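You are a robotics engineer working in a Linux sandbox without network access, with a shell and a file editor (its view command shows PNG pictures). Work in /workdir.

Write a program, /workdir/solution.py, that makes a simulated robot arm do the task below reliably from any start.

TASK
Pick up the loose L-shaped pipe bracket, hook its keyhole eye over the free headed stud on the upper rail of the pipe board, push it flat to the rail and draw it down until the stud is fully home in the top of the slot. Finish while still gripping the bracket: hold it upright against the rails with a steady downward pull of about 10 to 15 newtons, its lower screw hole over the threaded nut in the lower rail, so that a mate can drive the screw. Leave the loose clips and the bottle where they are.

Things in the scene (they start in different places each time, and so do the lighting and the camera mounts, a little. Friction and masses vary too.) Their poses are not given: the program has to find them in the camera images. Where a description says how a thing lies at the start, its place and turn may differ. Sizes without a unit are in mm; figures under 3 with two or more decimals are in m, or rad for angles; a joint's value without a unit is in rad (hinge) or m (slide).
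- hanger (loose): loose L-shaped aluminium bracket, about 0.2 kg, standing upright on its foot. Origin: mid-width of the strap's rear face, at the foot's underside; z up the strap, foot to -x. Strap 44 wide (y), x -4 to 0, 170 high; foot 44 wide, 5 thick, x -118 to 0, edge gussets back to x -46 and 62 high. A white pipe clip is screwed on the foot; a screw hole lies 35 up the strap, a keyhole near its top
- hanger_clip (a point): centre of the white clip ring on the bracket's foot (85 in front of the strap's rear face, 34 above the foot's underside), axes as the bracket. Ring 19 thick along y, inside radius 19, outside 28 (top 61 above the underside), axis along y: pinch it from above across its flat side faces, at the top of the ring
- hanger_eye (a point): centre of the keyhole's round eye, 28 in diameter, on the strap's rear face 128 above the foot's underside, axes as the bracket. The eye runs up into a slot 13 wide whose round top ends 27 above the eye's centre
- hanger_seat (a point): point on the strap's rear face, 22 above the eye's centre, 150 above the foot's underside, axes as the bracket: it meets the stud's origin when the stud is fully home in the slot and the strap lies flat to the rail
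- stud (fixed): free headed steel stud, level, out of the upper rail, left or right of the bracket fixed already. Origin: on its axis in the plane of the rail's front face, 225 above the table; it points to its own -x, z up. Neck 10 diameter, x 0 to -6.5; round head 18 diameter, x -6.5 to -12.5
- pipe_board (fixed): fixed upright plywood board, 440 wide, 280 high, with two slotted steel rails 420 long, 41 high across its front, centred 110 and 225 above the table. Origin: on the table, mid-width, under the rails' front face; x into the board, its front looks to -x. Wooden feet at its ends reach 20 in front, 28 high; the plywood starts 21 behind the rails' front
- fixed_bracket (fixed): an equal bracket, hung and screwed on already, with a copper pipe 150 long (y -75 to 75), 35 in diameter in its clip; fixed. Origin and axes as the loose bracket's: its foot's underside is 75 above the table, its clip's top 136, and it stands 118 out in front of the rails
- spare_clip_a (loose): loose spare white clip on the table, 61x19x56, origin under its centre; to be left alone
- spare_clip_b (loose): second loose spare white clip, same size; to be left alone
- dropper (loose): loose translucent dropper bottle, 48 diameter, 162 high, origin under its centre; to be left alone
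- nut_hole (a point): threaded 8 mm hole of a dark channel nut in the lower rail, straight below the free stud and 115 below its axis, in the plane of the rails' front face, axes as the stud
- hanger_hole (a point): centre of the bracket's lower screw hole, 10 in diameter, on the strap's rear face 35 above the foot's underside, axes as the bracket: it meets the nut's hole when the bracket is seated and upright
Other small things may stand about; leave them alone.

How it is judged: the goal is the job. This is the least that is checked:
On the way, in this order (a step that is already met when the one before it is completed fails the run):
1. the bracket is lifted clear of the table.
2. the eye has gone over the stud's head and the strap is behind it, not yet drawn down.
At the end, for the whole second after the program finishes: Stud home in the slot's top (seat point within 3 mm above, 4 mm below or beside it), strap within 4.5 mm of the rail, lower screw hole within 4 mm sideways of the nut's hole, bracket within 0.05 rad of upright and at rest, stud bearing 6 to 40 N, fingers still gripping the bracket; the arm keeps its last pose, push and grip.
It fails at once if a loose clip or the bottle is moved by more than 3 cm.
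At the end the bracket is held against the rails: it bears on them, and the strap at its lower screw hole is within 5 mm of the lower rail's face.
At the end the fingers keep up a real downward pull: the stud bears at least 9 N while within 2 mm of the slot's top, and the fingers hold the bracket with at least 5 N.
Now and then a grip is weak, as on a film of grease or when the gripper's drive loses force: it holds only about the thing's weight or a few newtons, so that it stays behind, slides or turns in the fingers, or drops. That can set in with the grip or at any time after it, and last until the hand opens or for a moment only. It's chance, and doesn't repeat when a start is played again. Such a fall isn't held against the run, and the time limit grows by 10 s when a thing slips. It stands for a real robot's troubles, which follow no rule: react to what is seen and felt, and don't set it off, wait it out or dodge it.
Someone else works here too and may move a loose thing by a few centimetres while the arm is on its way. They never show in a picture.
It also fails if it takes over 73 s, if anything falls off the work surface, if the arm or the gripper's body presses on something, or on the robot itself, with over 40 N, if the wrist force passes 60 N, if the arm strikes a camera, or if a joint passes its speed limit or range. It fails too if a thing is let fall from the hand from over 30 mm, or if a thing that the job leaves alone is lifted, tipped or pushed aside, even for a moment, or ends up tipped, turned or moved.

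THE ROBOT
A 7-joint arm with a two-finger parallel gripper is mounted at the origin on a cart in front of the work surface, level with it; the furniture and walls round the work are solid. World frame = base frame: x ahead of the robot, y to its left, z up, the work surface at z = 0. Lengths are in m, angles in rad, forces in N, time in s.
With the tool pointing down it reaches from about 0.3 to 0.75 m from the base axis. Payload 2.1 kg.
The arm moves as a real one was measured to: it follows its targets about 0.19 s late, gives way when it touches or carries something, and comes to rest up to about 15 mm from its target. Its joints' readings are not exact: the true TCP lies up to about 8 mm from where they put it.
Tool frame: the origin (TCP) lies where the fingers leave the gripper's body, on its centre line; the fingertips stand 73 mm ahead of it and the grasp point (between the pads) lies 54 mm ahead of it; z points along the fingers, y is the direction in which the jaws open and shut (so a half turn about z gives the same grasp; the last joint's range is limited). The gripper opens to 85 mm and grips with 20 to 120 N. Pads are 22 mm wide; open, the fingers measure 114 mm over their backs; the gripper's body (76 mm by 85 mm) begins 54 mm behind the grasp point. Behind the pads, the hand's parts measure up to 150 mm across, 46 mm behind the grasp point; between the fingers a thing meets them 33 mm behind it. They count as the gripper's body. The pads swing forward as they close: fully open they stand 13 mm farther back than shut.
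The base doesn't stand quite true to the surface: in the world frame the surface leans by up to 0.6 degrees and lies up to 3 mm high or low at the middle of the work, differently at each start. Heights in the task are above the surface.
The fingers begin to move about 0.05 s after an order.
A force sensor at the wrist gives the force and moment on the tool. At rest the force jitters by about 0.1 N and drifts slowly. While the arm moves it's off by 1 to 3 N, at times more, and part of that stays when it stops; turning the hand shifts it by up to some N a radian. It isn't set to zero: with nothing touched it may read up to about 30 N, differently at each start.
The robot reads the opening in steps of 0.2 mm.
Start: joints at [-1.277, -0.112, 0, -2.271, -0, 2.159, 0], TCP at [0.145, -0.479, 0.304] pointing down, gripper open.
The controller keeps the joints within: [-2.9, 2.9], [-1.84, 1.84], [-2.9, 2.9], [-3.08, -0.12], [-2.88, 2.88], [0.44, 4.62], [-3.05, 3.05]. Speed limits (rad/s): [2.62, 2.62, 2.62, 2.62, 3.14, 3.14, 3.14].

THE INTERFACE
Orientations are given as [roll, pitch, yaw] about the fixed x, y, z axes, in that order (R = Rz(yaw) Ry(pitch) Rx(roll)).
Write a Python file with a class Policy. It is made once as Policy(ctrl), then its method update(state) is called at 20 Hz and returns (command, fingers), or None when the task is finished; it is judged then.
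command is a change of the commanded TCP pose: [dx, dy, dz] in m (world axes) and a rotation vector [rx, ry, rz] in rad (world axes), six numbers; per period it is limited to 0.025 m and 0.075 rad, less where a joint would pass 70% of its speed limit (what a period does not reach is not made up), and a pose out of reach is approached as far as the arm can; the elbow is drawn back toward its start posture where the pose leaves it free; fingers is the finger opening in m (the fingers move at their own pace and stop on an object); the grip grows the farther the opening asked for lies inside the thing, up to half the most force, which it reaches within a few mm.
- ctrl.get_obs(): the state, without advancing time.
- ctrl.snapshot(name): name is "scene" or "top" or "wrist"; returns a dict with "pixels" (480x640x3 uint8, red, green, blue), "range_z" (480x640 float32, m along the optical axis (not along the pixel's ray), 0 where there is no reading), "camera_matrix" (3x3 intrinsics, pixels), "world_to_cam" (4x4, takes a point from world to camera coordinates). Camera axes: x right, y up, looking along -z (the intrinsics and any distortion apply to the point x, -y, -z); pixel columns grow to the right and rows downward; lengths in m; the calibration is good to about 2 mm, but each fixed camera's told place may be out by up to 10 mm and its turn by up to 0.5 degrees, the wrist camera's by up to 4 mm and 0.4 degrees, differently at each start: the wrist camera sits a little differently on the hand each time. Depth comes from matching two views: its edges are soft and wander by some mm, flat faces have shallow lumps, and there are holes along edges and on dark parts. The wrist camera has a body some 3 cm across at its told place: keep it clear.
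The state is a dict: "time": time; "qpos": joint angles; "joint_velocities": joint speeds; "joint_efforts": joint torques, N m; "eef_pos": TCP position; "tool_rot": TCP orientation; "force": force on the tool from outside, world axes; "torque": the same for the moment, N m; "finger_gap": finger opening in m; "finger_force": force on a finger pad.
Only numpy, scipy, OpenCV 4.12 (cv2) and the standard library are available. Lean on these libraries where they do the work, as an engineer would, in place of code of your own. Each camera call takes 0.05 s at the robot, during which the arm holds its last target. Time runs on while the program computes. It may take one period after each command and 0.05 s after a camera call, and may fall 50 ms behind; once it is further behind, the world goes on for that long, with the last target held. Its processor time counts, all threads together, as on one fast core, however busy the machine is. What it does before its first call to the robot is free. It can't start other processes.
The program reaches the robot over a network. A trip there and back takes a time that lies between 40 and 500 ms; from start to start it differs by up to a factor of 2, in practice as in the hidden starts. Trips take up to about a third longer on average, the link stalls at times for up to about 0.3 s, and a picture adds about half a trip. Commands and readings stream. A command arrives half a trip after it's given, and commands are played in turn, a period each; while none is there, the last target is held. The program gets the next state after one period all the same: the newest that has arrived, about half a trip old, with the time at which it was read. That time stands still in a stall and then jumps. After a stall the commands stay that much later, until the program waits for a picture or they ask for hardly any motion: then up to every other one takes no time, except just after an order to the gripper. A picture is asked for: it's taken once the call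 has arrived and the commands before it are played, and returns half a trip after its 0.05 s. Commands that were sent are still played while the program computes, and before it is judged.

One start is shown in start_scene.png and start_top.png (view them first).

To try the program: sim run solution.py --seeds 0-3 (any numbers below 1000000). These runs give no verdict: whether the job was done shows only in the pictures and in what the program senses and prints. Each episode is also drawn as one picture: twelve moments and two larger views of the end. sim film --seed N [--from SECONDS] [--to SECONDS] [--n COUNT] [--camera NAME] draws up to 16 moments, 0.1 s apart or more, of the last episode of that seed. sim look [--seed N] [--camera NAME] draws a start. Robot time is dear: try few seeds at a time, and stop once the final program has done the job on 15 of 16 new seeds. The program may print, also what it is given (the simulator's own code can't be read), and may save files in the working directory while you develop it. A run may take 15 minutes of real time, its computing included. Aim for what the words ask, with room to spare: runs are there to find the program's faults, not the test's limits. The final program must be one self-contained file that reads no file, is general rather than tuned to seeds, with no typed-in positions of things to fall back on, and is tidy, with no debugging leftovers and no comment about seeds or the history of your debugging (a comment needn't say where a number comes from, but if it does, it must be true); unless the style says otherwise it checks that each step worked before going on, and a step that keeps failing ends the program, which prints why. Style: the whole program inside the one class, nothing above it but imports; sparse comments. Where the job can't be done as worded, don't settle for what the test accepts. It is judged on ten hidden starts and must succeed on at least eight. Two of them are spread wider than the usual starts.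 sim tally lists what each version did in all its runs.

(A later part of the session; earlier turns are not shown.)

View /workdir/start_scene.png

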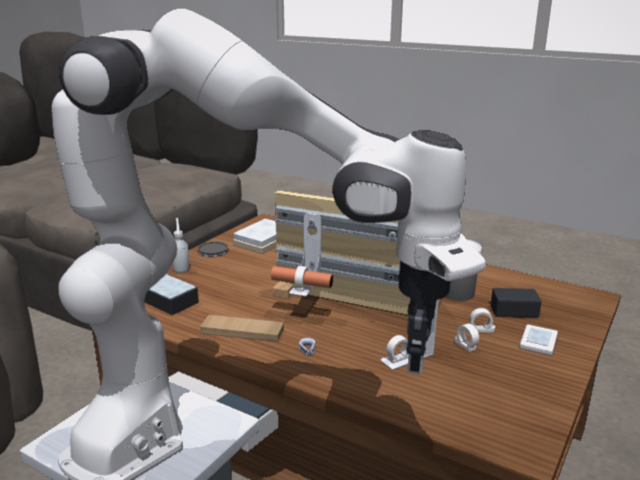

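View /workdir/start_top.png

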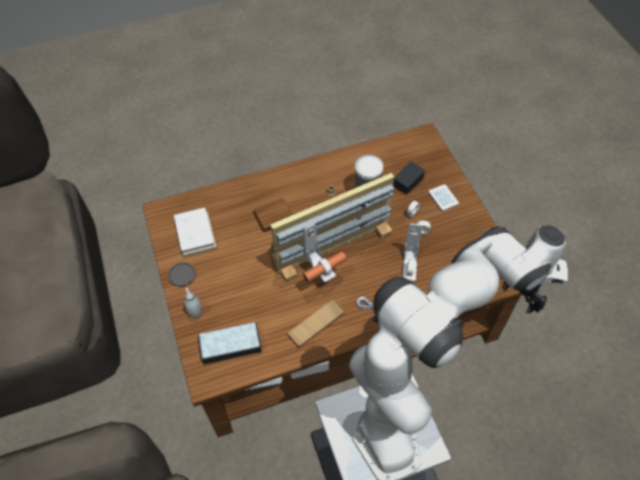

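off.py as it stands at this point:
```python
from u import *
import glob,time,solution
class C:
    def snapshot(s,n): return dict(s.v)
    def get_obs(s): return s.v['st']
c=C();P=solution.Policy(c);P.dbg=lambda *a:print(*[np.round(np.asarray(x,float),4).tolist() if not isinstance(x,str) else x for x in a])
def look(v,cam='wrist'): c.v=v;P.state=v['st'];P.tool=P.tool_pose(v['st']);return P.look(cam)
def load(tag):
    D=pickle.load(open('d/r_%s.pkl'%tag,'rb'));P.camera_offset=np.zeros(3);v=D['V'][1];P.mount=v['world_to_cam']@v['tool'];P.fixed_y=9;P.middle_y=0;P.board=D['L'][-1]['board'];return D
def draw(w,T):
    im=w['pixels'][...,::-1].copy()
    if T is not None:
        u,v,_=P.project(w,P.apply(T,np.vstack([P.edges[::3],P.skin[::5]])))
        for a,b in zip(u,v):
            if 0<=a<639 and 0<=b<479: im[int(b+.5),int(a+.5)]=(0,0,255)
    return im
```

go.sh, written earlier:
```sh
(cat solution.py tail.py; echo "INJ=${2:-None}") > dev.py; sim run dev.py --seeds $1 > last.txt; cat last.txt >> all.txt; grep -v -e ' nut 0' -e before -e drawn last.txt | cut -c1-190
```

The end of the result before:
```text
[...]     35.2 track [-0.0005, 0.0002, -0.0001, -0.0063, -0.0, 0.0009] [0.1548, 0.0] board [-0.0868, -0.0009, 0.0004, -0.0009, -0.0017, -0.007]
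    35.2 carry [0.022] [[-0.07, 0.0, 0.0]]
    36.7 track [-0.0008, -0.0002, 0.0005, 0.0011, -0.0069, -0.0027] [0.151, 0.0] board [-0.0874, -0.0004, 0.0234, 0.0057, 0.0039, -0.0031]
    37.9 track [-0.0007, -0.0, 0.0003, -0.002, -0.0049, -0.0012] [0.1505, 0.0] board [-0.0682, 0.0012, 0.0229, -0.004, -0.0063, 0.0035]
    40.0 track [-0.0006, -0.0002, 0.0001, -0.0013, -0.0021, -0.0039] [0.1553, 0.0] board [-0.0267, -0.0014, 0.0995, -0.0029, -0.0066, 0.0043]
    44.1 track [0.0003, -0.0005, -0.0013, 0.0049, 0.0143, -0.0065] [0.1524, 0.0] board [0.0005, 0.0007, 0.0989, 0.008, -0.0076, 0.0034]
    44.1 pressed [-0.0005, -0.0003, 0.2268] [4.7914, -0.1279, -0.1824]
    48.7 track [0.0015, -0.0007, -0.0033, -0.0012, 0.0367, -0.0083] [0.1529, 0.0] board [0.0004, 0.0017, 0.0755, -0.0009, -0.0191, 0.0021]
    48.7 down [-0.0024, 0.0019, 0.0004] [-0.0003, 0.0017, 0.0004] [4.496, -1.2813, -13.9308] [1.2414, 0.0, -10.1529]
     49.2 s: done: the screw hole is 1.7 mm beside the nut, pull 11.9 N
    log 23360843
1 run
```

```bash
cd /workdir; python3 - <<'E'
from off import *
for f in sorted(glob.glob('d/r_*')):
    D=load(f[4:-4]);V=[v for v in D['V'] if v['held'] is not None]
    if not V: continue
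    o=[]
    v=V[0];Q,ok=cloud(v);h=cv2.cvtColor(v['pixels'],cv2.COLOR_RGB2HSV)
    l=P.local(v['tool']@v['held'],Q.reshape(-1,3));m=((P.bracket_distance(l)<.002)&(l[:,0]<-.1)&(l[:,2]>.003)&(abs(l[:,1])<.018)).reshape(480,640)&ok
    t=ok&(abs(Q[...,2])<.012)&(P.bracket_distance(l)>.02).reshape(480,640)
    v=D['V'][2];Q,ok=cloud(v);h2=cv2.cvtColor(v['pixels'],cv2.COLOR_RGB2HSV);b=P.local(P.board,Q);w=ok&(abs(b[...,0]-.021)<.002)&(abs(b[...,2]-.05)<.02)
    print(f,'bracket S',np.percentile(h[m][:,1],[50,99]),'V',np.percentile(h[m][:,2],1),'table S',np.percentile(h[t][:,1],[1,50]),'ply S',np.percentile(h2[w][:,1],[5,50]),'V',np.percentile(h2[w][:,2],5))
E
sh go.sh 25 "('carry',0,99,'grease',0.01897)" | grep -v track; sh go.sh 26 "('hook',4.6,99,'drive',0.01895)"| tail -n +14; sh go.sh 27 "('carry',4.3,0.4,'drive',0.024)" | grep -v track
```

```text
d/r_21750537.pkl bracket S [10. 14.] V 127.0 table S [131. 142.] ply S [89. 92.] V 129.0
d/r_21750613.pkl bracket S [18. 23.] V 158.0 table S [135. 144.] ply S [87. 95.] V 148.0
d/r_22013245.pkl bracket S [ 5. 12.] V 144.89 table S [126. 137.] ply S [87. 91.] V 94.0
d/r_22013377.pkl bracket S [10. 15.] V 193.0 table S [121. 134.] ply S [85. 89.] V 122.0
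d/r_22013408.pkl bracket S [10. 21.] V 168.0 table S [ 61. 143.] ply S [93. 96.] V 143.0
d/r_22013540.pkl bracket S [ 7. 13.] V 158.0 table S [133. 141.] ply S [91. 94.] V 118.0
d/r_22070600.pkl bracket S [ 1. 15.] V 168.0 table S [110. 141.] ply S [84. 88.] V 110.0
d/r_22073852.pkl bracket S [10. 14.] V 129.0 table S [133. 143.] ply S [88. 94.] V 94.0
d/r_22079375.pkl bracket S [10. 14.] V 140.0 table S [112. 138.] ply S [75. 86.] V 112.0
d/r_22088898.pkl bracket S [14.   25.29] V 164.0 table S [ 49. 142.] ply S [95. 99.] V 105.0
d/r_22247217.pkl bracket S [ 1. 15.] V 169.0 table S [111. 141.] ply S [84. 88.] V 110.0
d/r_22315492.pkl bracket S [10. 15.] V 195.0 table S [121. 134.] ply S [85. 89.] V 122.0
d/r_22753548.pkl bracket S [ 3. 14.] V 152.0 table S [126. 139.] ply S [85. 91.] V 126.0
d/r_22814920.pkl bracket S [ 9. 13.] V 134.0 table S [125. 139.] ply S [83. 87.] V 105.0
d/r_22874413.pkl bracket S [10. 18.] V 147.0 table S [123. 139.] ply S [87. 91.] V 108.0
d/r_23151808.pkl bracket S [ 3. 14.] V 152.0 table S [126. 139.] ply S [85. 91.] V 126.0
d/r_23255809.pkl bracket S [ 5. 25.] V 161.0 table S [137. 147.] ply S [96. 99.] V 149.0
d/r_23360843.pkl bracket S [10. 21.] V 107.0 table S [ 22. 139.] ply S [91. 95.] V 125.0
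seed 25: ran (43.37 s, 0.21 s of it while the program computed)
  peaks (forces smoothed over 0.04 s; joint_speed as a share of its limit): {'wrist_N': 19.28, 'joint_speed': 0.37}
  printed:
    3.2 fixed 0.2055 387.0 0.1876
    5.2 board [0.7007, -0.1165, 0.0051] 0.1876 0.1237
    7.6 found [0.5394, -0.3548, 0.0093] -0.0855 [0.6194, 0.0077] [-0.63, -0.57, 0.59, 0.6, 0.6]
    10.6 take 1.0 [-0.0007, 0.0015, -0.0995, -0.0068, 0.0008, -0.0129]
    12.8 take 0.0 [-0.0001, 0.0012, -0.0011, 0.0007, 0.0028, 0.002]
    INJECT at 13.8 ('carry', 0, 99, 'grease', 0.01897)
    13.8 carry [0.022, 0.022, 0.022, 0.022, 0.022] [[-0.1689, -0.2278, -0.0059], [-0.07, 0.0, 0.0]]
     15.2 s: taking it anew: the bracket has moved in the fingers
    15.6 stud [0.0729, 0.25, 0.2719] 0.0
    15.6 set down 0.3235 -0.0006 [-0.0842, -0.0003, 0.0547] [0.0, 0.0, 0.0] 1.0 0.2373
    20.0 take 0.0 [-0.0012, -0.0023, -0.0006, -0.0062, 0.0065, 0.0005]
    22.7 carry [0.022, 0.022, 0.022, 0.022, 0.022] [[-0.1888, -0.2272, -0.006], [-0.07, 0.0, 0.0]]
    34.5 pressed [0.0004, -0.0004, 0.2265] [4.4263, 0.03, -0.7474]
    41.4 down [-0.0018, 0.0016, -0.0007] [0.0, 0.0014, -0.0007] [4.0485, -0.9699, -14.5305] [1.8201, 0.0, -13.9571]
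     41.9 s: done: the screw hole is 1.4 mm beside the nut, pull 12.6 N
    log 23519808
1 run
    21.9 track [-0.0006, -0.0004, 0.0018, -0.0009, -0.0101, -0.0038] [0.1669, 0.0] board [-0.1371, -0.0574, 0.0398, -0.0012, -0.0102, 0.0062]
    22.6 track [-0.0006, -0.0002, 0.0017, -0.0051, -0.009, -0.0022] [0.1679, 0.0] board [-0.1093, -0.0334, 0.0377, 0.0013, -0.0073, -0.0023]
    23.3 track [-0.0006, 0.0002, 0.0017, -0.0106, -0.0097, 0.0012] [0.1659, 0.0] board [-0.0843, -0.0136, 0.0385, -0.0068, -0.0048, -0.0017]
    24.3 track [-0.0006, 0.0001, 0.0017, -0.0133, -0.0093, 0.0002] [0.1669, 0.0] board [-0.0677, 0.0005, 0.0376, 0.0, -0.0043, 0.0035]
    INJECT at 28.9 ('hook', 4.6, 99, 'drive', 0.01895)
    26.3 track [-0.0006, -0.0, 0.0016, -0.0043, -0.0081, -0.0027] [0.1679, 0.0] board [-0.0253, -0.0012, 0.0995, 0.003, -0.0047, 0.0041]
     29.2 s: taking it anew: the grip has gone weak
    29.4 track [-0.0029, 0.0011, 0.0047, -0.0104, -0.0369, 0.0074] [0.1761, 0.0] board [-0.0071, -0.0014, 0.0929, -0.0041, 0.0408, -0.0083]
    29.4 stud [0.0017, 0.0009, 0.1323] 1.0
    31.6 track [-0.0016, 0.0003, 0.0059, -0.0212, 0.0152, -0.0034] [0.3164, 0.0] board [-0.0004, -0.0006, 0.0753, -0.0138, -0.0141, 0.0024]
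    33.0 track [0.0001, -0.0003, 0.0003, 0.0014, -0.0016, 0.0017] [0.2972, 0.0] board [-0.0005, -0.0001, 0.0754, -0.011, -0.0136, 0.0014]
    33.0 take 0.0 [0.0002, 0.0003, -0.0001, 0.0011, 0.0018, -0.0017]
    34.5 track [-0.0003, 0.0004, 0.0005, -0.0033, 0.0005, 0.004] [0.164, 0.0] board [-0.0004, -0.0008, 0.0756, -0.0162, -0.0165, -0.0006]
    39.4 track [0.0008, 0.0008, -0.0012, -0.0118, 0.0196, 0.0046] [0.1684, 0.0] board [-0.0006, 0.0004, 0.075, -0.0083, -0.0145, 0.0006]
    39.4 down [-0.003, 0.0014, -0.0005] [-0.0014, 0.0005, -0.0005] [5.5462, -0.9199, -14.0351] [1.0, 0.0, -9.5]
     40.0 s: done: the screw hole is 0.5 mm beside the nut, pull 12.0 N
    log 23632894
1 run
seed 27: ran (47.13 s, 0.87 s of it while the program computed)
  peaks (forces smoothed over 0.04 s; joint_speed as a share of its limit): {'wrist_N': 17.26, 'joint_speed': 0.36}; upsets: ['hanger was moved 32 mm at 9.4 s']
  printed:
    3.1 fixed 0.1896 487.0 0.185
    5.2 board [0.6379, -0.0008, 0.005] 0.185 0.0901
    7.7 found [0.5475, -0.3374, 0.0044] 0.0531 [0.6054, 0.0039] [-1.21, -0.66, 0.59, 0.59, 0.59]
    10.4 take 1.0 [-0.0273, 0.0199, -0.0992, 0.0005, 0.002, -0.0263]
    11.7 take 1.0 [-0.0007, -0.0008, -0.1012, 0.0038, 0.0007, -0.0159]
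    13.7 take 0.0 [-0.0007, 0.0019, -0.001, 0.0099, -0.0023, -0.0127]
    INJECT at 20.7 ('carry', 4.3, 0.4, 'drive', 0.024)
    16.4 carry [0.022, 0.022, 0.0235, 0.0322, 0.037, 0.0371] [[-0.1248, -0.3122, -0.0035], [-0.07, 0.0, 0.0]]
     20.9 s: taking it anew: the grip has gone weak
    22.5 found [0.549, -0.1126, 0.0183] 0.0632 [0.1491, 0.0781] [-0.23, -0.23, -0.23, -0.23, -0.16]
    24.6 found [0.5502, -0.1151, 0.0036] 0.0645 [0.5687, 0.0024] [-1.99, -0.27, -0.27, -0.27, -0.25]
    26.1 take 1.0 [-0.0018, 0.0, -0.099, 0.0036, 0.0053, -0.0076]
    28.2 take 0.0 [-0.0013, 0.003, -0.0005, -0.0007, 0.0023, -0.0057]
    30.6 carry [0.0314, 0.036, 0.0371] [[-0.091, -0.1092, -0.002], [-0.07, 0.0, 0.0]]
    40.7 pressed [-0.0008, -0.0021, 0.2257] [4.3087, -0.5107, -0.0583]
    45.2 down [-0.0026, 0.0011, -0.0004] [-0.0009, 0.0005, -0.0004] [4.7387, -0.573, -14.5593] [1.0, 0.0, -9.6877]
     45.7 s: done: the screw hole is 0.5 mm beside the nut, pull 12.6 N
    log 23706891
1 run
```

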